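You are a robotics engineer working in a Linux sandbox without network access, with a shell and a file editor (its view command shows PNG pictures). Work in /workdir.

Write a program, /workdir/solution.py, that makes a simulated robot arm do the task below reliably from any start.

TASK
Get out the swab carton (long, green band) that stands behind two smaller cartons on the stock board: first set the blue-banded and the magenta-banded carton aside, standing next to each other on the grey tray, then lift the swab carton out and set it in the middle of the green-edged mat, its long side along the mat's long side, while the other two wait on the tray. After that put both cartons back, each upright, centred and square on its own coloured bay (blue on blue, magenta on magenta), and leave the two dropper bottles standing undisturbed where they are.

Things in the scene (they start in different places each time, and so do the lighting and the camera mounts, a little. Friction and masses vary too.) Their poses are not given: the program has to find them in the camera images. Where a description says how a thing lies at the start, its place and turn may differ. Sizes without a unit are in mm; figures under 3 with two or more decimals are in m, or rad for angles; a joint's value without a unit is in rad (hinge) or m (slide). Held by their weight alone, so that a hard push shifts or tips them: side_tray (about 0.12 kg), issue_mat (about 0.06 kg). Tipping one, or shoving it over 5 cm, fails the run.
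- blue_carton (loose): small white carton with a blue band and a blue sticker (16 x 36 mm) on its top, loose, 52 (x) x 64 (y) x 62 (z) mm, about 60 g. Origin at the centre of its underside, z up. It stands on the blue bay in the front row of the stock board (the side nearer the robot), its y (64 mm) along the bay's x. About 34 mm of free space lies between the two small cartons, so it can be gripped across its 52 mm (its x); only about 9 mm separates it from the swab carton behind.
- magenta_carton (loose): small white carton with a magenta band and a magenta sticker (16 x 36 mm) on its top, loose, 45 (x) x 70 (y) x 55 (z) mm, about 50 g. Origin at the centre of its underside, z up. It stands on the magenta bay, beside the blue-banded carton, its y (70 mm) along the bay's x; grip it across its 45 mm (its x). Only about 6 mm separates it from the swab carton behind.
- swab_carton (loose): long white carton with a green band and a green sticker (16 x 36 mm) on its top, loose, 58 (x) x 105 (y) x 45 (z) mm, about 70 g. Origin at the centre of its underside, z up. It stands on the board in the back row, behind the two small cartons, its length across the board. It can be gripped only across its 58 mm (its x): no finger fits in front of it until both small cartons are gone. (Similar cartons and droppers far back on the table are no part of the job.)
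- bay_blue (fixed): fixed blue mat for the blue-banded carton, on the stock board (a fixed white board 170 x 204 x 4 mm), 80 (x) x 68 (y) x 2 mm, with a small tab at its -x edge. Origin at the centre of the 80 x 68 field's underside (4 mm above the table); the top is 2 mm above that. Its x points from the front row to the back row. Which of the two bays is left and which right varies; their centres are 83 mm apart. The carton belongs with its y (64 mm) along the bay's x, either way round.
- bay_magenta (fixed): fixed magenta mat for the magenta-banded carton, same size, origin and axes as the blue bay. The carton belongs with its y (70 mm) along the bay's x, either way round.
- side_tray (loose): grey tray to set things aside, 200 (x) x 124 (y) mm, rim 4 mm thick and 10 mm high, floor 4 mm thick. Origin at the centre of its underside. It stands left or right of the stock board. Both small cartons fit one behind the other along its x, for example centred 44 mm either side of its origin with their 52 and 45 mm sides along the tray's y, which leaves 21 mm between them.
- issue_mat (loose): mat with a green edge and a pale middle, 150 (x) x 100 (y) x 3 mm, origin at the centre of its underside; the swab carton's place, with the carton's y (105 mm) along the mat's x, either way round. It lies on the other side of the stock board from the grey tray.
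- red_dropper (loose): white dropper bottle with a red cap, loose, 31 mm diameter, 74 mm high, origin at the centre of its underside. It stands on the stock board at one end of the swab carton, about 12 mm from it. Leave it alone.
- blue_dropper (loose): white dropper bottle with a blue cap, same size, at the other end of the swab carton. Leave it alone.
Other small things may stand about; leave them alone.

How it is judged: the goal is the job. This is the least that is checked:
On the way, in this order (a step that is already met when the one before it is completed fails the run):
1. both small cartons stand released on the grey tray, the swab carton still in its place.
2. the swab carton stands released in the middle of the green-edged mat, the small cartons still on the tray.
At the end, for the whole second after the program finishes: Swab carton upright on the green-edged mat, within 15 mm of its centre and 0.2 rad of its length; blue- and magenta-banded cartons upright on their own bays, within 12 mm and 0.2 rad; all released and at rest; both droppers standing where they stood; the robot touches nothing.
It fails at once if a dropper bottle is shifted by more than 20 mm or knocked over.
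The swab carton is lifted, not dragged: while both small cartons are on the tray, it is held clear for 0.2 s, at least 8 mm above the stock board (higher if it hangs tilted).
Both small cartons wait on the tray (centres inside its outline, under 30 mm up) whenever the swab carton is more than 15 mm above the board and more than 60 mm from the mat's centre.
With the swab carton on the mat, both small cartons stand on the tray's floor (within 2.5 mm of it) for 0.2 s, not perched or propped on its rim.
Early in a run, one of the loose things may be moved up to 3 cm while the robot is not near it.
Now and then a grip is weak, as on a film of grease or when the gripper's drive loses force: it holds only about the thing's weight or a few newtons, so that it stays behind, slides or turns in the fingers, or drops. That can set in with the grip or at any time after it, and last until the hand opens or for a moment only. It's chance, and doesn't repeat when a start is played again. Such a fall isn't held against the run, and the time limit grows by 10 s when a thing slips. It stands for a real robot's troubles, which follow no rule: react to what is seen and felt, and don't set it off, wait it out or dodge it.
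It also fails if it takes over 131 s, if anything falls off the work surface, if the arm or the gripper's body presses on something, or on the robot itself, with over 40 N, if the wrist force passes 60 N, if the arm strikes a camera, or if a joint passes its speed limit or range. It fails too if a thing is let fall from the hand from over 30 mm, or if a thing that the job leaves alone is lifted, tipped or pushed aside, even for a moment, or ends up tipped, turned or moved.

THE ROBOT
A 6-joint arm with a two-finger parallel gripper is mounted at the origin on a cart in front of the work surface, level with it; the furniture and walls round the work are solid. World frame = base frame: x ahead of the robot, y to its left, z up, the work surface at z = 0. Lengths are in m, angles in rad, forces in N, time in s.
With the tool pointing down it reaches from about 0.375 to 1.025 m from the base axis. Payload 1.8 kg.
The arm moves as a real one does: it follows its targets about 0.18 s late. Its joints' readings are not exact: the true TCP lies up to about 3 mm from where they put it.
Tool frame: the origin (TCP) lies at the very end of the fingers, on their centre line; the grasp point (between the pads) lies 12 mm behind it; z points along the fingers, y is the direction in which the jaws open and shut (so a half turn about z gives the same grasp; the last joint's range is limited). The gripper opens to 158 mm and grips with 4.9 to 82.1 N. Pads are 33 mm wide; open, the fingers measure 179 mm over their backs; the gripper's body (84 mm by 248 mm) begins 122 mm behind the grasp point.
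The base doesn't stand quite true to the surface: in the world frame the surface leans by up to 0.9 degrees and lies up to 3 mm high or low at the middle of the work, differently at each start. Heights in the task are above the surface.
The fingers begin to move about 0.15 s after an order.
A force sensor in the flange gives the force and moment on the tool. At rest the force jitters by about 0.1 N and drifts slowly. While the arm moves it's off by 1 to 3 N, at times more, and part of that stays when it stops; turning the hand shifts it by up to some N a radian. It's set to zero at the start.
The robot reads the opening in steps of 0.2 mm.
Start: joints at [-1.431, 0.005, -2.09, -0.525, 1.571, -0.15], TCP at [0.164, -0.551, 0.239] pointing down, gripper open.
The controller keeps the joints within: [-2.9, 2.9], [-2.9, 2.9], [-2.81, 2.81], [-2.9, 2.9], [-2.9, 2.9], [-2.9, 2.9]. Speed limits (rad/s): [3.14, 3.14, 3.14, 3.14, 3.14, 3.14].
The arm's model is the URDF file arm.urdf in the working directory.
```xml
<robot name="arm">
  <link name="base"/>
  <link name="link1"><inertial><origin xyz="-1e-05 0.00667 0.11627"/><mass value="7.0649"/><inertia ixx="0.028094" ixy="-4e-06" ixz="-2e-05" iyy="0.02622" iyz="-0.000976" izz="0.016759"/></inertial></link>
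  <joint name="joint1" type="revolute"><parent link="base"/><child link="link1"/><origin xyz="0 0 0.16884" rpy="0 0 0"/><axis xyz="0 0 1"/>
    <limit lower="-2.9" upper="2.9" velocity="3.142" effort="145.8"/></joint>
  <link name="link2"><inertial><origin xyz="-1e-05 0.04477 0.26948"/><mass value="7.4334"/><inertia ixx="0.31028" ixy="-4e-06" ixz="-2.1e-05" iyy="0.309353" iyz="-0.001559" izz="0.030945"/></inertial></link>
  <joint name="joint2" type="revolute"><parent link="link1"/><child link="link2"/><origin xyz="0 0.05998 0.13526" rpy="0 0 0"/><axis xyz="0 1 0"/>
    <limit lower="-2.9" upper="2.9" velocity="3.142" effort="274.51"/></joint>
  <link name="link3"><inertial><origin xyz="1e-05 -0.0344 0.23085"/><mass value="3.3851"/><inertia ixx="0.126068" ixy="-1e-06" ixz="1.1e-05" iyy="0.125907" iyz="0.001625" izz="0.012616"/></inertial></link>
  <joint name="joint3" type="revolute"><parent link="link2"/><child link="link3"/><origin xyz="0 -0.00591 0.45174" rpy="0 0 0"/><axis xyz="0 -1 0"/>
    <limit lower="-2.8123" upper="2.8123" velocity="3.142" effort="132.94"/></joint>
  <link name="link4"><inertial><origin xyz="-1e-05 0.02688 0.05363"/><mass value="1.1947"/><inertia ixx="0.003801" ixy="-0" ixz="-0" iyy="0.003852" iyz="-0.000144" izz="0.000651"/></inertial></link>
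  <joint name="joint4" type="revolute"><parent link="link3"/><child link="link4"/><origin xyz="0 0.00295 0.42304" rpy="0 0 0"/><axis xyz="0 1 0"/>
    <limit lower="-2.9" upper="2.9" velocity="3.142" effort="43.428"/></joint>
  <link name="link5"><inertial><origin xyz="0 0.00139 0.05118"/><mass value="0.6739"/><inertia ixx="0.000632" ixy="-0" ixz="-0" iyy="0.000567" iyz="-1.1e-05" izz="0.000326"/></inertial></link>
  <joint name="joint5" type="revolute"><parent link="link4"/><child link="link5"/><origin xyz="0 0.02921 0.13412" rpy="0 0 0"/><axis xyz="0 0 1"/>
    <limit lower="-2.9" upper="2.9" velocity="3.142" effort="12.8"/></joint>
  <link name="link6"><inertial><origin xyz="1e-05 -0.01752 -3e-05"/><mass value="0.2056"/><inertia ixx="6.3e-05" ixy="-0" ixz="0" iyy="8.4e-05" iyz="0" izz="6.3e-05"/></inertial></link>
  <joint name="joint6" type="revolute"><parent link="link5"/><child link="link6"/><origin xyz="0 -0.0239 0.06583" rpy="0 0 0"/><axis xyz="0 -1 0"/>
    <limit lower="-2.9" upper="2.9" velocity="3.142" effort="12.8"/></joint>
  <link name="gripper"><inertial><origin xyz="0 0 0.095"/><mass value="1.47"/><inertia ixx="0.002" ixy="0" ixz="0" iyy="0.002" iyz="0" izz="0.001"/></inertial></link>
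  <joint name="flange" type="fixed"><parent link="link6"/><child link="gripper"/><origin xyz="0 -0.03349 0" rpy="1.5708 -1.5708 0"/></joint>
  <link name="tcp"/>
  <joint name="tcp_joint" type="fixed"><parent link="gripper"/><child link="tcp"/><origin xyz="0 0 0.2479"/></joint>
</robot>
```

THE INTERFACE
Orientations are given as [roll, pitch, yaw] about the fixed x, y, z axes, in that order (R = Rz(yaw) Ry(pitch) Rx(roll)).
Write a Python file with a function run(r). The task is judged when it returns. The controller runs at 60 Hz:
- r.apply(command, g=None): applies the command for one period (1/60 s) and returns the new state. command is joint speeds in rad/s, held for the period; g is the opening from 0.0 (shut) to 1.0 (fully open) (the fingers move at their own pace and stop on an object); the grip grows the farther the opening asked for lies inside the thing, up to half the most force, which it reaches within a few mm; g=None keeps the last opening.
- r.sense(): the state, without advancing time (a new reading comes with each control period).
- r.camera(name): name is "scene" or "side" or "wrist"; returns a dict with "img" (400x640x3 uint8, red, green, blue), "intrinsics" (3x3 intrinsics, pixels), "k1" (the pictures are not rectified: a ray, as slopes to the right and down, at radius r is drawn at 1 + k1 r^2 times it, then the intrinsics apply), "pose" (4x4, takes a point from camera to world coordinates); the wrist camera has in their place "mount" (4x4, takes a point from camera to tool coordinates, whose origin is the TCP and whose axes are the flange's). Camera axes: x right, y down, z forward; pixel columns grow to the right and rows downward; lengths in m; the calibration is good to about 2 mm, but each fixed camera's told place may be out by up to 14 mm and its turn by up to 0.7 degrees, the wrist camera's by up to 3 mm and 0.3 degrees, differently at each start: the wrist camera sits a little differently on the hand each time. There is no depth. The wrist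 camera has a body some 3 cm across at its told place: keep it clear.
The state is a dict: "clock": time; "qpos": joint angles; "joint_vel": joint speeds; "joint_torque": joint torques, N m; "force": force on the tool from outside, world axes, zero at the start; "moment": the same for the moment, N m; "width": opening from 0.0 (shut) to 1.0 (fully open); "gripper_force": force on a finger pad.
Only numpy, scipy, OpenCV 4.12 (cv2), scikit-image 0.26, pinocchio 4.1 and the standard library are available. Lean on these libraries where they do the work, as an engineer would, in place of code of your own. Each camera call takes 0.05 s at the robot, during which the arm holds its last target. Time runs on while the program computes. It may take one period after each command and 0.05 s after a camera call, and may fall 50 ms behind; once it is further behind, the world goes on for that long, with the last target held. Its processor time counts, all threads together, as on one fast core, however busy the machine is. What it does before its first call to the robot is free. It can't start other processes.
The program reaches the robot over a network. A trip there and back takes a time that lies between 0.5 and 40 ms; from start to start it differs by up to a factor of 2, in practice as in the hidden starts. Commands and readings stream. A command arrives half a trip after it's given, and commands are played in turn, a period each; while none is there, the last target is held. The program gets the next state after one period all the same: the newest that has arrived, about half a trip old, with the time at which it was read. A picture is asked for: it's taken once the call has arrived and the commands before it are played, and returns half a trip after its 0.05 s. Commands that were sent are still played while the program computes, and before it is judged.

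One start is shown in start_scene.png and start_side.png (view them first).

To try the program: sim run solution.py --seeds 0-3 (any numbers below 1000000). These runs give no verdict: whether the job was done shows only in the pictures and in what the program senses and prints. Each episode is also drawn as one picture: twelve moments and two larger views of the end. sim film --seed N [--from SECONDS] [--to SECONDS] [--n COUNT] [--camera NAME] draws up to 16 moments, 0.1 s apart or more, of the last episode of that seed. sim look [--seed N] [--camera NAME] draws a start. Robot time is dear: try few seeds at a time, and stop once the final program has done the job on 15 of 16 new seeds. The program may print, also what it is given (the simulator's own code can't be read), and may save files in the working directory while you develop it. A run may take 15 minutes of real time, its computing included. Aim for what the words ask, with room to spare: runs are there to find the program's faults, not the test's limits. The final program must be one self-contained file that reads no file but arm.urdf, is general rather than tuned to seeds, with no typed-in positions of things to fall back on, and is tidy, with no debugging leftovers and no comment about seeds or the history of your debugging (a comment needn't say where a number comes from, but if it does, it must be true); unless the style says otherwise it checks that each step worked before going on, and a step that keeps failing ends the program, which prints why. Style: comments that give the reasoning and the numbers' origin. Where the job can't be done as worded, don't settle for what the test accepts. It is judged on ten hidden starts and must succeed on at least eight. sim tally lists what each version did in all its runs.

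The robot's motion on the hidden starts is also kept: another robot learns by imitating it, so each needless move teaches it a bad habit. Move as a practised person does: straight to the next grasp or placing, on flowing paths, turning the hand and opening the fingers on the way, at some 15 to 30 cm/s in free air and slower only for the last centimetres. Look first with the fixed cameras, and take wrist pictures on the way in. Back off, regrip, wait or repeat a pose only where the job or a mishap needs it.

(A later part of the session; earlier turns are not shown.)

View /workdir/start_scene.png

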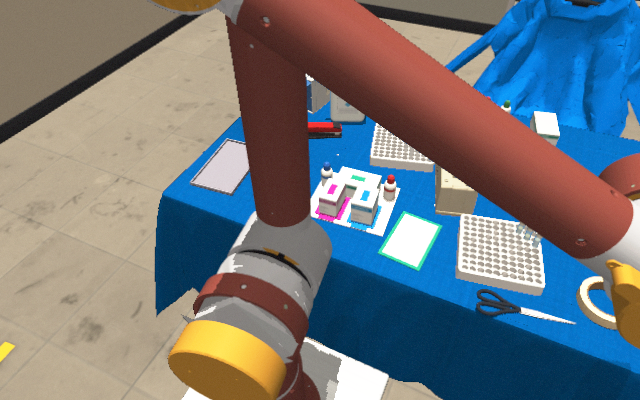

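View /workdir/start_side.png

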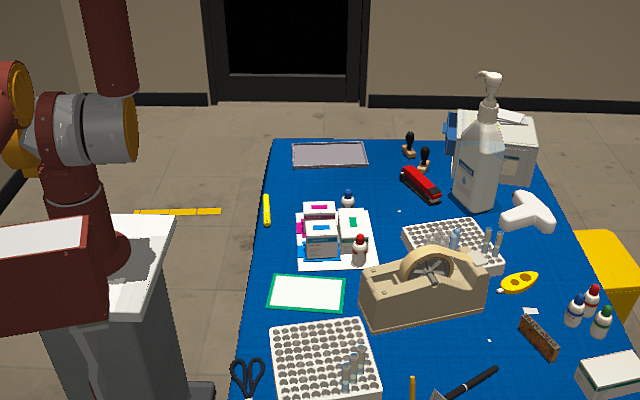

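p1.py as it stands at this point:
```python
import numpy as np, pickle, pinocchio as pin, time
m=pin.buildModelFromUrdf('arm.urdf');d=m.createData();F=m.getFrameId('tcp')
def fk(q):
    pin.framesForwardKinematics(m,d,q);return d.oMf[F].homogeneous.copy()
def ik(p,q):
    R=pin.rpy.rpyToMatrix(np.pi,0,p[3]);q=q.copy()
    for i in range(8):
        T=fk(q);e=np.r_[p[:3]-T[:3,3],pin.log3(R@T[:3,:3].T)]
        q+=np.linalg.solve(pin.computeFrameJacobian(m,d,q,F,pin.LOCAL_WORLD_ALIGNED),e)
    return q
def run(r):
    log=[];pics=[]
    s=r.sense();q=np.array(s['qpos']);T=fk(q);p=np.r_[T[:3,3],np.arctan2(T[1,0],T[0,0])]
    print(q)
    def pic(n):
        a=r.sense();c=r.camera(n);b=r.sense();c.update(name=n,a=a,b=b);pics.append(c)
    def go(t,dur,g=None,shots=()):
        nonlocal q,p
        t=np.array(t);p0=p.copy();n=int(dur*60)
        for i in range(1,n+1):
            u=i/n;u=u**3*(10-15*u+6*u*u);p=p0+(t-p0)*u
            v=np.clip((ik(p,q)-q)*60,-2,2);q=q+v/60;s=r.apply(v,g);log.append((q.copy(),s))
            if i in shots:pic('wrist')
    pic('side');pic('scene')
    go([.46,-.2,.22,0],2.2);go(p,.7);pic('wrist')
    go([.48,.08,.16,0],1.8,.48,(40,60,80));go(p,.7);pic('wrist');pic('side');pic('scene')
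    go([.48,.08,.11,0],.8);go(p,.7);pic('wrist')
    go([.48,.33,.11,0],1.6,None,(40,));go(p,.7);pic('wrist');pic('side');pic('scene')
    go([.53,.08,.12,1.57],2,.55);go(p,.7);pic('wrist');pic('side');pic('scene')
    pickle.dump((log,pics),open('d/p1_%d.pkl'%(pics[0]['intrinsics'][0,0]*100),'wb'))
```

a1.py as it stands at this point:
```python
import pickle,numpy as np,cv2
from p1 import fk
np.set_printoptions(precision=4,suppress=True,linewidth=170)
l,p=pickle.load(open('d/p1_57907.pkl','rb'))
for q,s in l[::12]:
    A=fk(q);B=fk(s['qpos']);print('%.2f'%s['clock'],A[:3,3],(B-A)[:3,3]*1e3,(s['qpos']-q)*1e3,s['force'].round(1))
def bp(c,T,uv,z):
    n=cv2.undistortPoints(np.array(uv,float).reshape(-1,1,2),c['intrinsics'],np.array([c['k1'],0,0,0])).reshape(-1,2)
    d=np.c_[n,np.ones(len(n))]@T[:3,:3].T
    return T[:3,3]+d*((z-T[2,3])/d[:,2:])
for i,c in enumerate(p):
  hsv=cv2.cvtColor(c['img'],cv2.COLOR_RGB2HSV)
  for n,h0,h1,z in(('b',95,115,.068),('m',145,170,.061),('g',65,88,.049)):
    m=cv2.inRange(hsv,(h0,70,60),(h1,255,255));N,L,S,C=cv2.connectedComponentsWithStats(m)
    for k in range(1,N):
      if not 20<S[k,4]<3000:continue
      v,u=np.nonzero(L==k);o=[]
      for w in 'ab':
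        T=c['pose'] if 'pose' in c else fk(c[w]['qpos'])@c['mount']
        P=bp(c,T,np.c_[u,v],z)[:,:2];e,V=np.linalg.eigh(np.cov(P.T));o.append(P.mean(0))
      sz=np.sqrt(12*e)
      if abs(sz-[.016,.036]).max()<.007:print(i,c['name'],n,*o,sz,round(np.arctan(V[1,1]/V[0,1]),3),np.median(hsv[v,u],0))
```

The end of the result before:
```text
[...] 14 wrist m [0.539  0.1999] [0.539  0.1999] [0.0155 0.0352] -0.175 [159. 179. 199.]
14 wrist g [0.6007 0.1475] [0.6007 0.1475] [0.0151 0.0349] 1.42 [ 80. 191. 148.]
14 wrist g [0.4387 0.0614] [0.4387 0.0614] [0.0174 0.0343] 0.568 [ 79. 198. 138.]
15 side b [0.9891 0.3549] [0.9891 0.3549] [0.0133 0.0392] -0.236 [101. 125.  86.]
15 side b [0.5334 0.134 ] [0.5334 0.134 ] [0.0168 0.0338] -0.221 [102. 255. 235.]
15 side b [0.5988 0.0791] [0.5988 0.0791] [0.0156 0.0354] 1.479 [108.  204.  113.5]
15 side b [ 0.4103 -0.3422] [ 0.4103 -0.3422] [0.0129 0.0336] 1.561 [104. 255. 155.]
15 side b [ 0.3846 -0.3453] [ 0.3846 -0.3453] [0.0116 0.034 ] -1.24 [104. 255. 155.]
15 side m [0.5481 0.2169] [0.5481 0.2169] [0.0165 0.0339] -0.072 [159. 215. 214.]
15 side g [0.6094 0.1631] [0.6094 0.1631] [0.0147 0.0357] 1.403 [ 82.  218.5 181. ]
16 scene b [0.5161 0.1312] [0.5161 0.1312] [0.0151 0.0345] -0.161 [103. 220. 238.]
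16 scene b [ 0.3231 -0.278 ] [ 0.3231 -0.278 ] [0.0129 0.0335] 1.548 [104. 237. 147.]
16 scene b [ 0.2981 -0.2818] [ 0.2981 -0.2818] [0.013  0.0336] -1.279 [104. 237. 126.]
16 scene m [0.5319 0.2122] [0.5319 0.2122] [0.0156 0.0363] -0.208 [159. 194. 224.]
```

```bash
cd /workdir; cat > solution.py <<'E'
"""Fetch the swab carton from behind two small cartons, then put those two back.

The fixed cameras give a rough layout; wrist pictures taken on the way refine it.
Each thing has a pose (x, y, heading of its long side). The tool's x axis lies along
that side in every grasp, so the same heading, give or take a half turn, is the hand's yaw.
Motion is a sum of overlapping smooth strokes (up, across, down, small corrections).
Units: m, rad, s, N. Sizes of things and of the gripper are those of the task sheet.
"""
from dataclasses import dataclass
from itertools import product

import cv2
import numpy as np
import pinocchio as pin

cv2.setNumThreads(1)        # processor time is charged for all threads together

DT = 1 / 60
START_JOINTS = np.array([-1.431, 0.005, -2.09, -0.525, 1.571, -0.15])
CAMERA_TIME = 0.05
MAX_OPENING = 0.158
FINGER_THICKNESS = 0.0105   # (179 mm over the backs - 158 mm opening) / 2
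PAD_HALF_WIDTH = 0.0165

SPEED = 0.27                # cruising speed in free air
TURN_RATE = 1.4             # under half the joints' speed limit
RAMP = 0.4                  # time to reach cruising speed
TOUCH_SPEED = 0.025         # for the last millimetres of setting down
TOUCH_FORCE = 4.0           # just above the sensor's 1 to 3 N error in motion
BUMP_FORCE = 10.0           # unmistakable contact during a quick descent

BOARD_TOP = 0.004
DROPPER_RADIUS = 0.0155
DROPPER_TOP = BOARD_TOP + 0.074
DROPPER_OFFSET = 0.080      # from the swab carton's centre: 52.5 + 12 + 15.5 mm
TRAVEL_HEIGHT = DROPPER_TOP + 0.027   # empty fingertips clear all that is on the board
HEIGHT_DOUBT = 0.007        # 0.9 degrees of lean over 0.3 m, plus joint reading error
GRIP_DEPTH = 0.026          # pads fully on the carton, their middle above its centre
SQUEEZE = 0.010             # gives the full grip; the jaws close by this if the carton goes
FINGER_GAP = 0.011          # centres a finger in the 34 mm between the small cartons
CARRY_HEIGHT = 0.045        # of the underside: well over the tray's rim, yet a short fall
LANE_MARGIN = 0.016         # room kept between a carried carton and things beside it
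SLOT_OFFSET = 0.046         # leaves 25 mm between the cartons and 15 mm to the tray's rim
ATTEMPTS = 4

# OpenCV hue ranges, set wide around the hues seen in the cameras' pictures.
HUES = {"blue": (94, 118), "magenta": (142, 172), "green": (62, 90)}


class Mishap(Exception):
    """One try at a step went wrong; the step can be tried again."""


class GiveUp(Exception):
    """The job cannot go on."""


@dataclass(eq=False)
class Carton:
    name: str
    colour: str
    size: tuple             # length, gripped width
    height: float
    floor: float            # height of what it stands on
    pose: np.ndarray = None

    @property
    def top(self):
        return self.floor + self.height


@dataclass(eq=False)
class Support:
    """A flat rectangle that cartons are set on."""
    name: str
    colour: str
    size: tuple
    floor: float
    edge_height: float      # height of the outline that the cameras see
    pose: np.ndarray = None


@dataclass
class Sticker:
    pose: np.ndarray
    size: np.ndarray        # length and width as they appear at the assumed height


# ---------------------------------------------------------------- plane geometry

def rotation(angle):
    c, s = np.cos(angle), np.sin(angle)
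    return np.array([[c, -s], [s, c]])


def half_turn(angle):
    """The angle folded into +-pi/2: all things here look the same either way round."""
    return (angle + np.pi / 2) % np.pi - np.pi / 2


def distance(a, b):
    return np.hypot(a[0] - b[0], a[1] - b[1])


def to_world(pose, points):
    return np.asarray(points) @ rotation(pose[2]).T + pose[:2]


def to_local(pose, points):
    return (np.asarray(points) - pose[:2]) @ rotation(pose[2])


def corners(size):
    return np.array([[1, 1], [-1, 1], [-1, -1], [1, -1]]) * np.asarray(size) / 2


def outline(size, fractions):
    """Points at the given fractions along each side of a rectangle, shape (4, n, 2)."""
    start = corners(size)
    side = np.roll(start, -1, axis=0) - start
    return start[:, None] + side[:, None] * np.asarray(fractions)[None, :, None]


def at_height(points, z):
    return np.c_[points, np.full(len(points), z)]


def box(pose, size, low, high):
    base = to_world(pose, corners(size))
    return np.vstack([at_height(base, low), at_height(base, high)])


def clearance(poses, size, discs):
    """Least distance from a rectangle at each of the poses to discs (x, y, radius)."""
    dx, dy = discs[:, 0] - poses[..., :1], discs[:, 1] - poses[..., 1:2]
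    c, s = np.cos(poses[..., 2:]), np.sin(poses[..., 2:])
    a = np.abs(c * dx + s * dy) - size[0] / 2
    b = np.abs(c * dy - s * dx) - size[1] / 2
    gap = np.where((a > 0) & (b > 0), np.sqrt(a * a + b * b), np.maximum(a, b))
    return (gap - discs[:, 2]).min(axis=-1)


def curve(start, first, second, goal, turn_from=0.0, samples=120):
    """Poses along a cubic Bezier curve; the turn begins at the fraction turn_from."""
    s = np.linspace(0, 1, samples)[:, None]
    xy = ((1 - s) ** 3 * start[:2] + 3 * s * (1 - s) ** 2 * first
          + 3 * s * s * (1 - s) * second + s ** 3 * goal[:2])
    if turn_from > 0:
        s = np.clip((s - turn_from) / (1 - turn_from), 0, 1)
        s = s * s * (2 - s)     # sets in gently, since the hand is already under way
    return np.hstack([xy, start[2] + (goal[2] - start[2]) * s])


def direct_path(start, goal):
    """A straight path, bowed outward where it would near the arm's 0.375 m inner reach."""
    thirds = [start[:2] + (goal[:2] - start[:2]) * f for f in (1 / 3, 2 / 3)]
    radius = min(0.45, np.hypot(*start[:2]), np.hypot(*goal[:2]))
    return curve(start, *[p * max(1, radius / np.hypot(*p)) for p in thirds], goal)


def low_lane(start, goal, size, discs):
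    """The shortest gentle curve that takes a held carton round the discs, or None."""
    chord = goal[:2] - start[:2]
    shapes = [(start[:2] + rotation(leave) @ chord * pull,
               goal[:2] - rotation(arrive) @ chord / 3, goal, turn_from)
              for leave, pull, arrive, turn_from in product(
                  np.linspace(-1.5, 1.5, 13), (0.33, 0.6, 0.9), np.linspace(-0.9, 0.9, 5), (0, 0.3))]
    paths = np.array([curve(start, *shape, samples=25) for shape in shapes])
    fingers = (2 * PAD_HALF_WIDTH, size[1] + 2 * FINGER_THICKNESS)
    room = np.minimum(clearance(paths, size, discs), clearance(paths, fingers, discs))
    steps = np.linalg.norm(np.diff(paths[..., :2], axis=1, prepend=paths[:, :1, :2]), axis=2)
    run = steps.cumsum(axis=1)
    # The ends are as tight as they are; ask for 1 mm more room per 8 mm away from them.
    wanted = np.minimum(room[:, :1] + run / 8, room[:, -1:] + (run[:, -1:] - run) / 8)
    lack = (np.minimum(wanted, LANE_MARGIN) - room).max(axis=1).clip(0)
    best = np.argmin(run[:, -1] + 15 * lack)    # 1 mm of room is worth 15 mm of detour
    return curve(start, *shapes[best]) if lack[best] < LANE_MARGIN / 3 else None


# ---------------------------------------------------------------- vision

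class Picture:
    """One calibrated picture. Things are measured on level planes of known height."""

    STICKER = np.array([0.036, 0.016])
    BAND = 0.006            # strip compared on either side of an outline; fits the mat's edge

    def __init__(self, shot, tool=None):
        self.tool = tool
        self.pose = np.asarray(shot["pose"]) if tool is None else tool @ shot["mount"]
        self.intrinsics = np.asarray(shot["intrinsics"])
        self.k1 = shot["k1"]
        self.hsv = cv2.cvtColor(shot["img"], cv2.COLOR_RGB2HSV)
        self.visible = np.ones(self.hsv.shape[:2], np.uint8)

    def project(self, points):
        local = (points - self.pose[:3, 3]) @ self.pose[:3, :3]
        slopes = local[:, :2] / np.maximum(local[:, 2:], 0.01)
        # The radius is capped outside the picture, where the lens formula would fold back.
        slopes *= 1 + self.k1 * np.minimum((slopes ** 2).sum(axis=1, keepdims=True), 2.0)
        return slopes @ self.intrinsics[:2, :2].T + self.intrinsics[:2, 2]

    def on_plane(self, pixels, z):
        slopes = cv2.undistortPoints(np.asarray(pixels, float).reshape(-1, 1, 2),
                                     self.intrinsics, np.array([self.k1, 0, 0, 0]))
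        rays = at_height(slopes.reshape(-1, 2), 1.0) @ self.pose[:3, :3].T
        return self.pose[:2, 3] + rays[:, :2] * (z - self.pose[2, 3]) / rays[:, 2:]

    def mask(self, colour):
        """Pixels of a colour, by hue and saturation, which shadows change little."""
        if colour == "grey":
            return cv2.inRange(self.hsv, (0, 0, 0), (180, 105, 255))
        low, high = HUES[colour]
        return cv2.inRange(self.hsv, (low, 65, 35), (high, 255, 255))

    def hide(self, points):
        """Disregard, when fitting outlines, what lies behind a convex body."""
        cv2.fillConvexPoly(self.visible, cv2.convexHull(self.project(points).astype(np.int32)), 0)

    def hide_hand(self, opening):
        """Hide the gripper's body and fingers, each boxed with a few mm to spare."""
        parts = [box(np.zeros(3), (0.092, 0.25), -0.15, -0.13)]
        for side in (-1, 1):
            centre = np.array([0, side * (opening / 2 + 0.008), 0])
            parts.append(box(centre, (0.042, 0.026), -0.13, 0.002))
        for part in parts:
            self.hide(part @ self.tool[:3, :3].T + self.tool[:3, 3])

    def sticker(self, colour, z, near=None, reach=np.inf):
        """The patch most like a sticker facing up at height z, ringed by white, or None."""
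        count, labels, stats, centres = cv2.connectedComponentsWithStats(self.mask(colour))
        best, least = None, 0.25        # largest relative size error accepted
        for i in range(1, count):
            left, top, width, height, area = stats[i]
            if not 20 < area < 4000:
                continue
            if near is not None and distance(self.on_plane(centres[i], z)[0], near) > reach:
                continue
            left, top = max(left - 4, 0), max(top - 4, 0)
            window = np.s_[top:top + height + 8, left:left + width + 8]
            patch = (labels[window] == i).astype(np.uint8)
            saturation = self.hsv[window][..., 1].astype(float)
            grown = cv2.dilate(patch, None)
            ring = saturation[cv2.dilate(grown, None) > grown]
            if np.mean(ring < 65) < 0.8:
                continue
            # Weighting the blurred border by its share of colour gives sub-pixel sizes.
            white, full = np.median(ring), np.median(saturation[patch > 0])
            rows, cols = np.nonzero(grown)
            share = np.clip((saturation[rows, cols] - white) / (full - white) * 2 - 0.5, 0, 1)
            points = self.on_plane(np.c_[cols + left, rows + top], z)
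            spread, axes = np.linalg.eigh(np.cov(points.T, aweights=share))
            size = np.sqrt(12 * np.abs(spread[::-1]))   # a side L has variance L^2 / 12
            error = np.abs(size / self.STICKER - 1).max()
            if error < least:
                centre = np.average(points, axis=0, weights=share)
                heading = half_turn(np.arctan2(axes[1, 1], axes[0, 1]))
                best, least = Sticker(np.r_[centre, heading], size), error
        return best

    def rectangle(self, support, guess, reach, swing):
        """The support's pose within reach and swing of a guess; None if too little shows."""
        signs = np.where(self.mask(support.colour), 1, -1).astype(np.float32) * self.visible
        coarse = 0.004 if reach > 0.1 else 0.003
        pose = self._match(signs, support, guess, reach, np.arange(-swing, swing + 0.01, 0.06), coarse)
        if not self._outline_shows(signs, support, pose, 0.2):
            return None
        pose = self._match(signs, support, pose, 0.005, np.linspace(-0.045, 0.045, 7), 0.001)
        return pose if self._outline_shows(signs, support, pose, 0.4) else None

    def _sample(self, signs, points, z):
        pixels = self.project(at_height(points.reshape(-1, 2), z)).astype(np.float32)
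        return cv2.remap(signs, pixels.reshape(points.shape), None, cv2.INTER_LINEAR)

    def _match(self, signs, support, guess, reach, turns, cell):
        """Match 'its colour inside the outline, another outside' on a view from above."""
        def grid(counts):
            return np.stack(np.meshgrid(*[np.arange(-n, n + 1) * cell for n in counts]), axis=-1)

        half = np.array(support.size) / 2
        extent = np.max([np.abs(rotation(t)) @ (half + self.BAND) for t in turns], axis=0)
        counts, shifts = np.ceil(extent / cell).astype(int), round(reach / cell)
        view = self._sample(signs, to_world(guess, grid(counts + shifts)), support.edge_height)
        cells, results = grid(counts), []
        for turn in turns:
            inset = half - np.abs(cells @ rotation(turn))
            depth = np.minimum(inset[..., 0], inset[..., 1]).astype(np.float32) / self.BAND
            template = np.sin(np.pi * depth.clip(-1, 1))
            _, score, _, where = cv2.minMaxLoc(cv2.matchTemplate(view, template, cv2.TM_CCORR))
            results.append((score, where, turn))
        _, where, turn = max(results)
        return np.r_[to_world(guess, (np.array(where) - shifts) * cell), guess[2] + turn]

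    def _outline_shows(self, signs, support, pose, share):
        """Whether three sides show, enough of them to fix the pose both ways."""
        inner, outer = (
            self._sample(signs, to_world(pose, outline(np.add(support.size, grow),
                                                       np.linspace(0.05, 0.95, 20))),
                         support.edge_height) for grow in (-1.3 * self.BAND, 1.3 * self.BAND))
        sides = ((inner > 0.3) & (outer < -0.3)).mean(axis=1)
        return np.sort(sides)[1] > share


# ---------------------------------------------------------------- motion

def progress(t, duration):
    """Share of a stroke done at time t: constant speed between two cosine ramps."""
    ramp = min(RAMP, duration / 2)
    t = min(max(t, 0.0), duration)
    if t > duration / 2:
        return 1 - progress(duration - t, duration)
    covered = (t - ramp / np.pi * np.sin(np.pi * t / ramp)) / 2 if t < ramp else t - ramp / 2
    return covered / (duration - ramp)


def stroke_time(length):
    """Duration of a stroke; short ones keep the acceleration of long ones."""
    cruise = abs(length) / SPEED
    return cruise + RAMP if cruise > RAMP else max(2 * np.sqrt(cruise * RAMP), 0.3)


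def effort(step):
    """Length of steps (x, y, yaw), a turn counting as the way covered in the same time."""
    return np.linalg.norm(step * [1, 1, SPEED / TURN_RATE], axis=-1)


def plane_pose(frame):
    return np.array([frame[0, 3], frame[1, 3], np.arctan2(frame[1, 0], frame[0, 0])])


class Arm:
    """Keeps the tool pointing down and plays overlapping strokes in (x, y, yaw, z)."""

    def __init__(self, robot):
        self.model = pin.buildModelFromUrdf("arm.urdf")
        self.data = self.model.createData()
        self.tcp = self.model.getFrameId("tcp")
        self.robot = robot
        self.state = robot.sense()
        # The arm still sways by about 0.01 rad at the start, so the stated start joints
        # tell the controller's target better than the first reading does.
        reading = np.array(self.state["qpos"])
        self.joints = START_JOINTS if np.abs(reading - START_JOINTS).max() < 0.03 else reading
        frame = self.frame(self.joints)
        self.target = np.r_[plane_pose(frame), frame[2, 3]]
        self.goal = self.target.copy()      # where the strokes under way will end
        self.strokes = []
        self.time = 0.0
        self.jaws = MAX_OPENING

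    @property
    def opening(self):
        return self.state["width"] * MAX_OPENING

    @property
    def lift_force(self):
        return self.state["force"][2]

    @property
    def height(self):
        return self.frame(self.state["qpos"])[2, 3]

    @property
    def time_left(self):
        return max([start + duration - self.time for start, duration, _ in self.strokes], default=0)

    def frame(self, joints):
        pin.framesForwardKinematics(self.model, self.data, np.asarray(joints))
        return self.data.oMf[self.tcp].homogeneous.copy()

    def _add(self, shape, duration, delay):
        self.strokes.append((self.time + delay, duration, shape))
        self.goal = self.goal + shape(1.0)
        return duration

    def to_height(self, z, delay=0.0, duration=None):
        step = np.array([0, 0, 0, z - self.goal[3]])
        return self._add(lambda s: step * s, duration or stroke_time(step[3]), delay)

    def steer_to(self, pose):
        """Bend the motion under way so that it ends at this pose."""
        step = np.r_[pose[:2] - self.goal[:2], half_turn(pose[2] - self.goal[2]), 0]
        return self._add(lambda s: step * s, stroke_time(effort(step[:3])), 0.0)

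    def follow(self, path, delay=0.0):
        run = np.r_[0, effort(np.diff(path, axis=0)).cumsum()]
        columns = (path - path[0]).T
        return self._add(lambda s: np.array([np.interp(s * run[-1], run, c) for c in columns] + [0]),
                         stroke_time(run[-1]), delay)

    def tick(self, pace=1.0):
        self.time += DT * pace
        self.strokes = [s for s in self.strokes if self.time < s[0] + s[1]]
        self.target = self.goal - sum(shape(1.0) - shape(progress(self.time - start, duration))
                                      for start, duration, shape in self.strokes)
        x, y, yaw, z = self.target
        wanted = pin.rpy.rpyToMatrix(np.pi, 0, yaw)
        joints = self.joints
        for _ in range(2):      # Newton steps; the last period's solution is millimetres away
            frame = self.frame(joints)
            error = np.r_[[x, y, z] - frame[:3, 3], pin.log3(wanted @ frame[:3, :3].T)]
            jacobian = pin.computeFrameJacobian(self.model, self.data, joints, self.tcp,
                                                pin.LOCAL_WORLD_ALIGNED)
            joints = joints + np.linalg.solve(jacobian, error)
        if np.any(np.abs(joints) > self.model.upperPositionLimit - 0.03):
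            raise GiveUp("the move leads out of the arm's range")
        speeds = (joints - self.joints) / DT
        speeds /= max(1, np.abs(speeds / self.model.velocityLimit).max() / 0.8)
        self.joints = self.joints + speeds * DT
        self.state = self.robot.apply(speeds, self.jaws / MAX_OPENING)

    def play(self, duration, until=None):
        """Run for a time; return True as soon as the condition holds."""
        for _ in range(int(np.ceil(duration / DT))):
            self.tick()
            if until is not None and until():
                return True
        return False

    def halt(self, periods=12):
        """Slow down along the path and drop the rest of it."""
        for pace in np.linspace(1, 0, periods):
            self.tick(pace)
        self.strokes, self.goal = [], self.target.copy()

    def halt_on_contact(self):
        """The target runs ahead of the arm: take it back, or the arm goes on pressing."""
        self.halt(periods=0)
        self.to_height(self.height, duration=4 * DT)

    def wrist_picture(self):
        """A picture with the tool's pose at its exposure, which begins the camera's 0.05 s."""
        before = self.robot.sense()
        shot = self.robot.camera("wrist")
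        self.state = after = self.robot.sense()
        share = max(0.0, 1 - CAMERA_TIME / max(after["clock"] - before["clock"], DT))
        joints = (1 - share) * np.asarray(before["qpos"]) + share * np.asarray(after["qpos"])
        picture = Picture(shot, self.frame(joints))
        picture.hide_hand(self.opening)
        return picture


# ---------------------------------------------------------------- what is where

class Scene:
    """The latest known pose of everything that matters to the job."""

    def __init__(self):
        self.blue = Carton("blue carton", "blue", (0.064, 0.052), 0.062, 0.006)
        self.magenta = Carton("magenta carton", "magenta", (0.070, 0.045), 0.055, 0.006)
        self.swab = Carton("swab carton", "green", (0.105, 0.058), 0.045, BOARD_TOP)
        self.cartons = [self.magenta, self.blue, self.swab]
        self.tray = Support("tray", "grey", (0.200, 0.124), 0.004, 0.008)
        self.mat = Support("mat", "green", (0.150, 0.100), 0.003, 0.003)
        self.bays = {c: Support(c.colour + " bay", c.colour, (0.080, 0.068), 0.006, 0.006)
                     for c in (self.blue, self.magenta)}
        self.droppers = None

    def survey(self, robot):
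        """Rough layout from the side camera; the scene camera fills in what that misses."""
        pictures = [Picture(robot.camera(name)) for name in ("side", "scene")]

        def first(thing, find):
            for picture in pictures:
                found = find(picture)
                if found is not None:
                    return found
            raise GiveUp(f"neither fixed camera shows the {thing.name}")

        # Magenta comes first, being unique; the others stand on the same 0.2 m board.
        for carton in self.cartons:
            carton.pose = first(carton, lambda p: p.sticker(
                carton.colour, carton.top, self.magenta.pose, 0.2)).pose
        front = (self.blue.pose[:2] + self.magenta.pose[:2]) / 2
        across = self.blue.pose[:2] - self.magenta.pose[:2]
        board = np.r_[front, np.arctan2(across[1], across[0]) + np.pi / 2]
        for carton, bay in self.bays.items():
            bay.pose = np.r_[carton.pose[:2], board[2]]
        self.mat.pose = first(self.mat, lambda p: p.rectangle(self.mat, board, 0.42, np.pi / 2))
        # The tray is sought in a 0.4 m square that adjoins the board opposite the mat.
        side = -np.sign(to_local(board, self.mat.pose[:2])[1])
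        beside = np.r_[to_world(board, [0, 0.32 * side]), board[2]]
        self.tray.pose = first(self.tray, lambda p: p.rectangle(self.tray, beside, 0.2, np.pi / 2))
        self.place_droppers()

    def place_droppers(self):
        self.droppers = to_world(self.swab.pose, [[DROPPER_OFFSET, 0], [-DROPPER_OFFSET, 0]])

    def update(self, picture, supports, held=None):
        """Refresh poses from a wrist picture; return the cartons seen standing."""
        reach = 0.06    # a thing may be moved 30 mm, and the fixed cameras err by up to as much
        seen = []
        for carton in self.cartons:
            if carton is not held:
                sticker = picture.sticker(carton.colour, carton.top, carton.pose, reach)
                if sticker:
                    carton.pose = sticker.pose
                    seen.append(carton)
                picture.hide(box(carton.pose, np.add(carton.size, 0.004), carton.floor, carton.top))
        for support in supports:
            pose = picture.rectangle(support, support.pose, reach, 0.3)
            if pose is not None:
                support.pose = pose
        return seen

    def obstacles(self, moving):
        """Discs (x, y, radius) for the droppers and the outlines of the other cartons."""
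        discs = [at_height(self.droppers, DROPPER_RADIUS)]
        for carton in self.cartons:
            if carton is not moving:
                points = outline(carton.size, np.arange(4) / 4).reshape(-1, 2)
                discs.append(at_height(to_world(carton.pose, points), 0.0))
        return np.vstack(discs)

    def opening_at(self, carton, pose):
        """The opening that shares the free space evenly between both sides of each finger."""
        shut = (2 * PAD_HALF_WIDTH, carton.size[1] + 2 * FINGER_THICKNESS)
        room = clearance(pose, shut, self.obstacles(carton))
        return carton.size[1] + 2 * np.clip(room / 2, 0.004, FINGER_GAP)

    def stands_on(self, carton, support):
        if support is self.tray:    # every corner 3 mm clear of the 4 mm rim
            base = to_local(support.pose, to_world(carton.pose, corners(carton.size)))
            return np.all(np.abs(base) < np.array(support.size) / 2 - 0.007)
        # About half of the 12 mm and 0.2 rad allowed; the rest is for measuring error.
        return (distance(carton.pose, support.pose) < 0.007
                and abs(half_turn(carton.pose[2] - support.pose[2])) < 0.1)


# ---------------------------------------------------------------- the job

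class Job:
    def __init__(self, robot):
        self.robot = robot
        self.scene = Scene()
        self.arm = Arm(robot)
        self.swab_in_place = True

    def run(self):
        scene = self.scene
        scene.survey(self.robot)
        # The carton nearer the tray leaves first and returns last, so neither has to pass
        # over the other. It takes the slot at the back, which leaves the front lane free.
        near, far = sorted(scene.bays, key=lambda c: distance(c.pose, scene.tray.pose))
        back = -SLOT_OFFSET * np.sign(to_local(scene.tray.pose, [0, 0])[0])
        self.complete([(near, scene.tray, back), (far, scene.tray, -back)])
        self.complete([(scene.swab, scene.mat, 0.0)])
        self.complete([(far, scene.bays[far], 0.0), (near, scene.bays[near], 0.0)])
        self.arm.play(self.arm.time_left)

    def complete(self, moves):
        """Do one stage of the job, and put right whatever a later move has disturbed."""
        for _ in range(ATTEMPTS):
            for carton, support, slot in moves:
                if not self.scene.stands_on(carton, support):
                    self.transfer(carton, support, slot)
            if all(self.scene.stands_on(carton, support) for carton, support, _ in moves):
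                return
        raise GiveUp("the cartons do not stay where they are put")

    def transfer(self, carton, support, slot):
        for _ in range(ATTEMPTS):
            try:
                self.reach_for(carton, support)
                sticker = self.grip(carton, support)
                self.carry(carton, sticker, support, slot)
                self.release(carton, support)
                return
            except Mishap as mishap:
                print(f"{self.arm.state['clock']:.1f} s, {carton.name}: {mishap}")
                self.recover(carton, support)
                if self.scene.stands_on(carton, support) and distance(
                        carton.pose, to_world(support.pose, [slot, 0])) < 0.008:
                    return
        raise GiveUp(f"{ATTEMPTS} tries did not get the {carton.name} onto the {support.name}")

    def hand_pose(self, pose):
        """Of the two hand yaws for a pose: little turning, and the last joint near mid-range."""
        now, outward = self.arm.goal[2], np.arctan2(pose[1], pose[0])
        yaws = outward + half_turn(pose[2] - outward) + np.pi * np.arange(-1, 2)
        return np.r_[pose[:2], min(yaws, key=lambda y: abs(y - now) + 2 * abs(y - outward))]

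    def look(self, supports, held=None, picture=None):
        seen = self.scene.update(picture or self.arm.wrist_picture(), supports, held)
        if self.swab_in_place and self.scene.swab in seen:
            self.scene.place_droppers()
        return seen

    def reach_for(self, carton, support):
        """Sweep over to the carton and down around it, aiming by a picture on the way in."""
        arm, scene = self.arm, self.scene
        duration = arm.follow(direct_path(arm.goal[:3], self.hand_pose(carton.pose)))
        if arm.goal[3] > TRAVEL_HEIGHT:     # stay high for the first half, over the clutter
            sink = max(duration / 2, stroke_time(arm.goal[3] - TRAVEL_HEIGHT))
            arm.to_height(TRAVEL_HEIGHT, max(duration - sink, 0), sink)
        arm.play(min(0.2, arm.time_left))   # the fingers first leave the last carton behind
        arm.jaws = scene.opening_at(carton, carton.pose)
        arm.play(arm.time_left - 0.3)
        if carton not in self.look([support]):
            raise Mishap("not seen where it was expected")
        arm.jaws = scene.opening_at(carton, carton.pose)
        arm.steer_to(carton.pose)
        # The first 0.25 s of the descent stay above the cartons, so it can overlap the aiming.
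        arm.play(arm.time_left - 0.25)
        arm.to_height(carton.top - GRIP_DEPTH)
        free = arm.lift_force
        if arm.play(arm.time_left + 0.05, lambda: arm.lift_force - free > BUMP_FORCE):
            arm.halt_on_contact()
            raise Mishap("a finger met something on the way down")

    def grip(self, carton, support):
        """Close on the carton; return its sticker as seen from the hand before lifting."""
        arm, width = self.arm, carton.size[1]
        if carton is self.scene.swab:
            self.swab_in_place = False
        arm.jaws = width - SQUEEZE
        arm.play(0.6, lambda: arm.state["gripper_force"] > 20 and arm.opening < width + 0.003)
        if abs(arm.opening - width) > SQUEEZE / 2:
            raise Mishap(f"the jaws closed to {arm.opening * 1000:.0f} mm")
        picture = arm.wrist_picture()
        sticker = self.in_hand(picture, carton, GRIP_DEPTH)
        self.look([support], carton, picture)
        return sticker

    def in_hand(self, picture, carton, depth):
        """The held carton's sticker, taken to be depth above the fingertips, in the hand's frame."""
        hand, top = plane_pose(picture.tool), picture.tool[2, 3] + depth
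        sticker = picture.sticker(carton.colour, top, hand, 0.04)
        if sticker is None:
            raise Mishap("not seen upright between the fingers")
        picture.hide(box(sticker.pose, np.add(carton.size, 0.006), top - carton.height, top))
        carton.pose = sticker.pose
        return Sticker(np.r_[to_local(hand, sticker.pose[:2]), half_turn(sticker.pose[2] - hand[2])],
                       sticker.size)

    def placing_pose(self, sticker, support, slot):
        """The hand pose that puts the carton, as it sits in the fingers, on its place."""
        pose = self.hand_pose(np.r_[to_world(support.pose, [slot, 0]), support.pose[2] - sticker.pose[2]])
        return np.r_[to_world(pose, -sticker.pose[:2]), pose[2]]

    def carry(self, carton, gripped, support, slot):
        """Lift the carton, take it round its neighbours and lower it until it stands."""
        arm = self.arm

        def check_hold():
            if arm.opening < carton.size[1] - SQUEEZE / 2:
                carton.pose = plane_pose(arm.frame(arm.state["qpos"]))
                raise Mishap("slipped out of the fingers")

        start, goal = arm.goal[:3], self.placing_pose(gripped, support, slot)
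        path, underside = low_lane(start, goal, carton.size, self.scene.obstacles(carton)), CARRY_HEIGHT
        if path is None:        # no way round: go over the top
            path, underside = direct_path(start, goal), TRAVEL_HEIGHT
        hang = carton.height - GRIP_DEPTH       # of the underside below the fingertips
        overlap = 0.2           # a stroke covers under 10 mm in its first or last 0.2 s
        arm.follow(path, arm.to_height(underside + hang) - overlap)
        arm.play(arm.time_left - 0.3, check_hold)

        # A carton that has slid down is farther from the camera, so its sticker looks
        # narrower; one that has tilted between the pads shows a changed sticker length.
        picture = arm.wrist_picture()
        sticker = self.in_hand(picture, carton, GRIP_DEPTH)
        shrink = gripped.size / sticker.size - 1
        slid, doubt = 0.0, HEIGHT_DOUBT
        if np.abs(shrink).max() > 0.025:
            span = picture.pose[2, 3] - picture.tool[2, 3] - GRIP_DEPTH
            slid, doubt = np.clip(span * shrink[1], 0, GRIP_DEPTH), 2 * HEIGHT_DOUBT
            sticker = self.in_hand(picture, carton, GRIP_DEPTH - slid)
        self.look([support], carton, picture)
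        arm.steer_to(self.placing_pose(sticker, support, slot))
        arm.play(arm.time_left - overlap, check_hold)

        # A quick stroke ends just above the highest likely contact; a slow one, begun
        # beneath it, carries on until the support is felt.
        lowest = support.floor + hang - 1.5 * HEIGHT_DOUBT
        creep = min(support.floor + hang + slid + doubt + 0.003, arm.goal[3]) - lowest
        quick = arm.to_height(lowest + creep)
        arm.to_height(lowest, max(quick - 0.3, 0), creep / TOUCH_SPEED + RAMP)
        forces = [arm.lift_force]

        def touching(threshold):
            check_hold()
            forces.append(arm.lift_force)
            return forces[-1] - np.median(forces) > threshold

        if (arm.play(quick, lambda: touching(BUMP_FORCE))
                or arm.play(arm.time_left + 0.2, lambda: touching(TOUCH_FORCE))):
            arm.halt_on_contact()
        carton.floor = support.floor
        carton.pose = np.r_[to_world(arm.goal, sticker.pose[:2]), arm.goal[2] + sticker.pose[2]]

    def open_jaws(self, carton):
        arm = self.arm
        arm.jaws = self.scene.opening_at(carton, arm.goal[:3])
        arm.play(0.6, lambda: arm.opening > arm.jaws - 0.005)

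    def release(self, carton, support):
        """Let go, see that the carton stands on its place, and rise clear of it."""
        arm = self.arm
        self.open_jaws(carton)
        if carton not in self.look([support]) or not self.scene.stands_on(carton, support):
            raise Mishap(f"does not stand properly on the {support.name}")
        arm.play(arm.to_height(TRAVEL_HEIGHT), lambda: arm.target[3] > DROPPER_TOP)

    def recover(self, carton, support):
        """Free the hand, rise and find the carton again."""
        arm = self.arm
        arm.halt()
        self.open_jaws(carton)
        arm.play(arm.to_height(max(TRAVEL_HEIGHT, arm.goal[3])) + 0.1)
        picture = arm.wrist_picture()
        sticker = picture.sticker(carton.colour, carton.top, carton.pose, 0.25)
        for name in ("side", "scene"):
            sticker = sticker or Picture(self.robot.camera(name)).sticker(
                carton.colour, carton.top, carton.pose, 0.25)
        if sticker is None:
            raise GiveUp(f"no camera shows the {carton.name} standing upright")
        carton.pose = sticker.pose
        self.look([support], picture=picture)


def run(r):
    try:
        Job(r).run()
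        print("Done: the swab carton is on the mat and both small cartons are on their bays.")
    except GiveUp as reason:
        print(f"Stopped: {reason}.")
E
cat > tail.py <<'E'

# ---- dev harness
import pickle,time
np.set_printoptions(precision=4,suppress=True,linewidth=170)
_run=run
class Rec:
    def __init__(s,r): s.r=r;s.log=[];s.pics=[];s.txt=[]
    def sense(s): return s.r.sense()
    def apply(s,v,g=None):
        st=s.r.apply(v,g);s.log.append((v,g,st));return st
    def camera(s,n):
        a=s.r.sense();c=s.r.camera(n);s.pics.append(dict(c,name=n,a=a,b=s.r.sense()));return c
def run(r):
    R=Rec(r)
    def P(*a): R.txt.append('%.2f '%r.sense()['clock']+' '.join(map(str,a)))
    def wrap(o,n,f):
        g=o[n] if isinstance(o,dict) else getattr(o,n)
        def w(*a,**k):
            t=time.process_time();x=g(*a,**k);P(n,f(a,x),'%dms'%(1e3*(time.process_time()-t)));return x
        o.__setitem__(n,w) if isinstance(o,dict) else setattr(o,n,w)
    wrap(Picture,'rectangle',lambda a,x:(a[1].name,x))
    wrap(Picture,'sticker',lambda a,x:(a[1],x and (x.pose,x.size*1e3)))
    wrap(Job,'in_hand',lambda a,x:(x.pose,x.size*1e3))
    wrap(Arm,'halt_on_contact',lambda a,x:a[0].height)
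    wrap(Job,'release',lambda a,x:(a[1].name,a[2].name,(to_local(a[2].pose,a[1].pose[:2])*1e3).round(1),round(float(half_turn(a[1].pose[2]-a[2].pose[2])),3)))
    wrap(globals(),'low_lane',lambda a,x:None if x is None else (clearance(x,a[2],a[3])[::12]*1e3).round())
    try:_run(R)
    finally:
        k='d/r_%d'%(time.time()*10%1e7);print(k)
        open(k+'.txt','w').write('\n'.join(R.txt).replace('array','')+'\n')
        pickle.dump((R.log,R.pics),open(k+'.pkl','wb'))
E
cat > go.sh <<'E'
cat solution.py tail.py $2 > dev.py; sim run dev.py --seeds $1
E
cat > t0.py <<'E'
from solution import *
import pickle,time
np.set_printoptions(precision=4,suppress=True)
l,p=pickle.load(open('d/p1_57907.pkl','rb'))
from p1 import fk
class R:
    def camera(s,n):return p[0] if n=='side' else p[1]
S=Scene();t=time.time();S.survey(R());print(time.time()-t,[c.pose for c in S.cartons],S.tray.pose,S.mat.pose)
for c in p:
  if c['name']=='wrist':
    P=Picture(c,fk(c['a']['qpos']));P.hide_hand(c['a']['width']*.158)
    t=time.time();print(len(S.update(P,[])),int(1e3*(time.time()-t)),end=' ')
    for s in [S.tray,S.mat,*S.bays.values()]:
        t=time.time();print(P.rectangle(s,s.pose,.06,.3),int(1e3*(time.time()-t)),end=' ')
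    print()
cv2.imwrite('m.png',c['img'][...,::-1]//2+P.visible[...,None]*100)
E
python3 t0.py
```

View /workdir/m.png

```text
0.18145442008972168 [array([ 0.5476,  0.2168, -0.1488]), array([ 0.5336,  0.1339, -0.1947]), array([0.6093, 0.163 , 1.3979])] [0.5024 0.4049 0.1663] [ 0.4821 -0.0148 -0.0287]
2 5 None 11 [ 0.4786  0.0013 -0.0437] 20 None 3 None 2 
3 5 None 10 [ 0.4796  0.0023 -0.0437] 18 None 2 None 2 
3 6 None 11 [ 0.4796  0.0033 -0.0437] 20 None 4 None 2 
3 6 None 12 [ 0.4797  0.0043 -0.0437] 20 None 3 None 2 
3 7 None 11 [ 0.4807  0.0043 -0.0437] 21 None 3 None 2 
3 6 None 10 [ 0.4807  0.0043 -0.0437] 19 None 3 None 2 
3 7 None 11 [ 0.4807  0.0063 -0.0437] 21 None 4 None 2 
3 7 [0.4924 0.3799 0.1363] 28 None 10 None 2 None 3 
3 7 None 11 None 10 None 3 None 2
```

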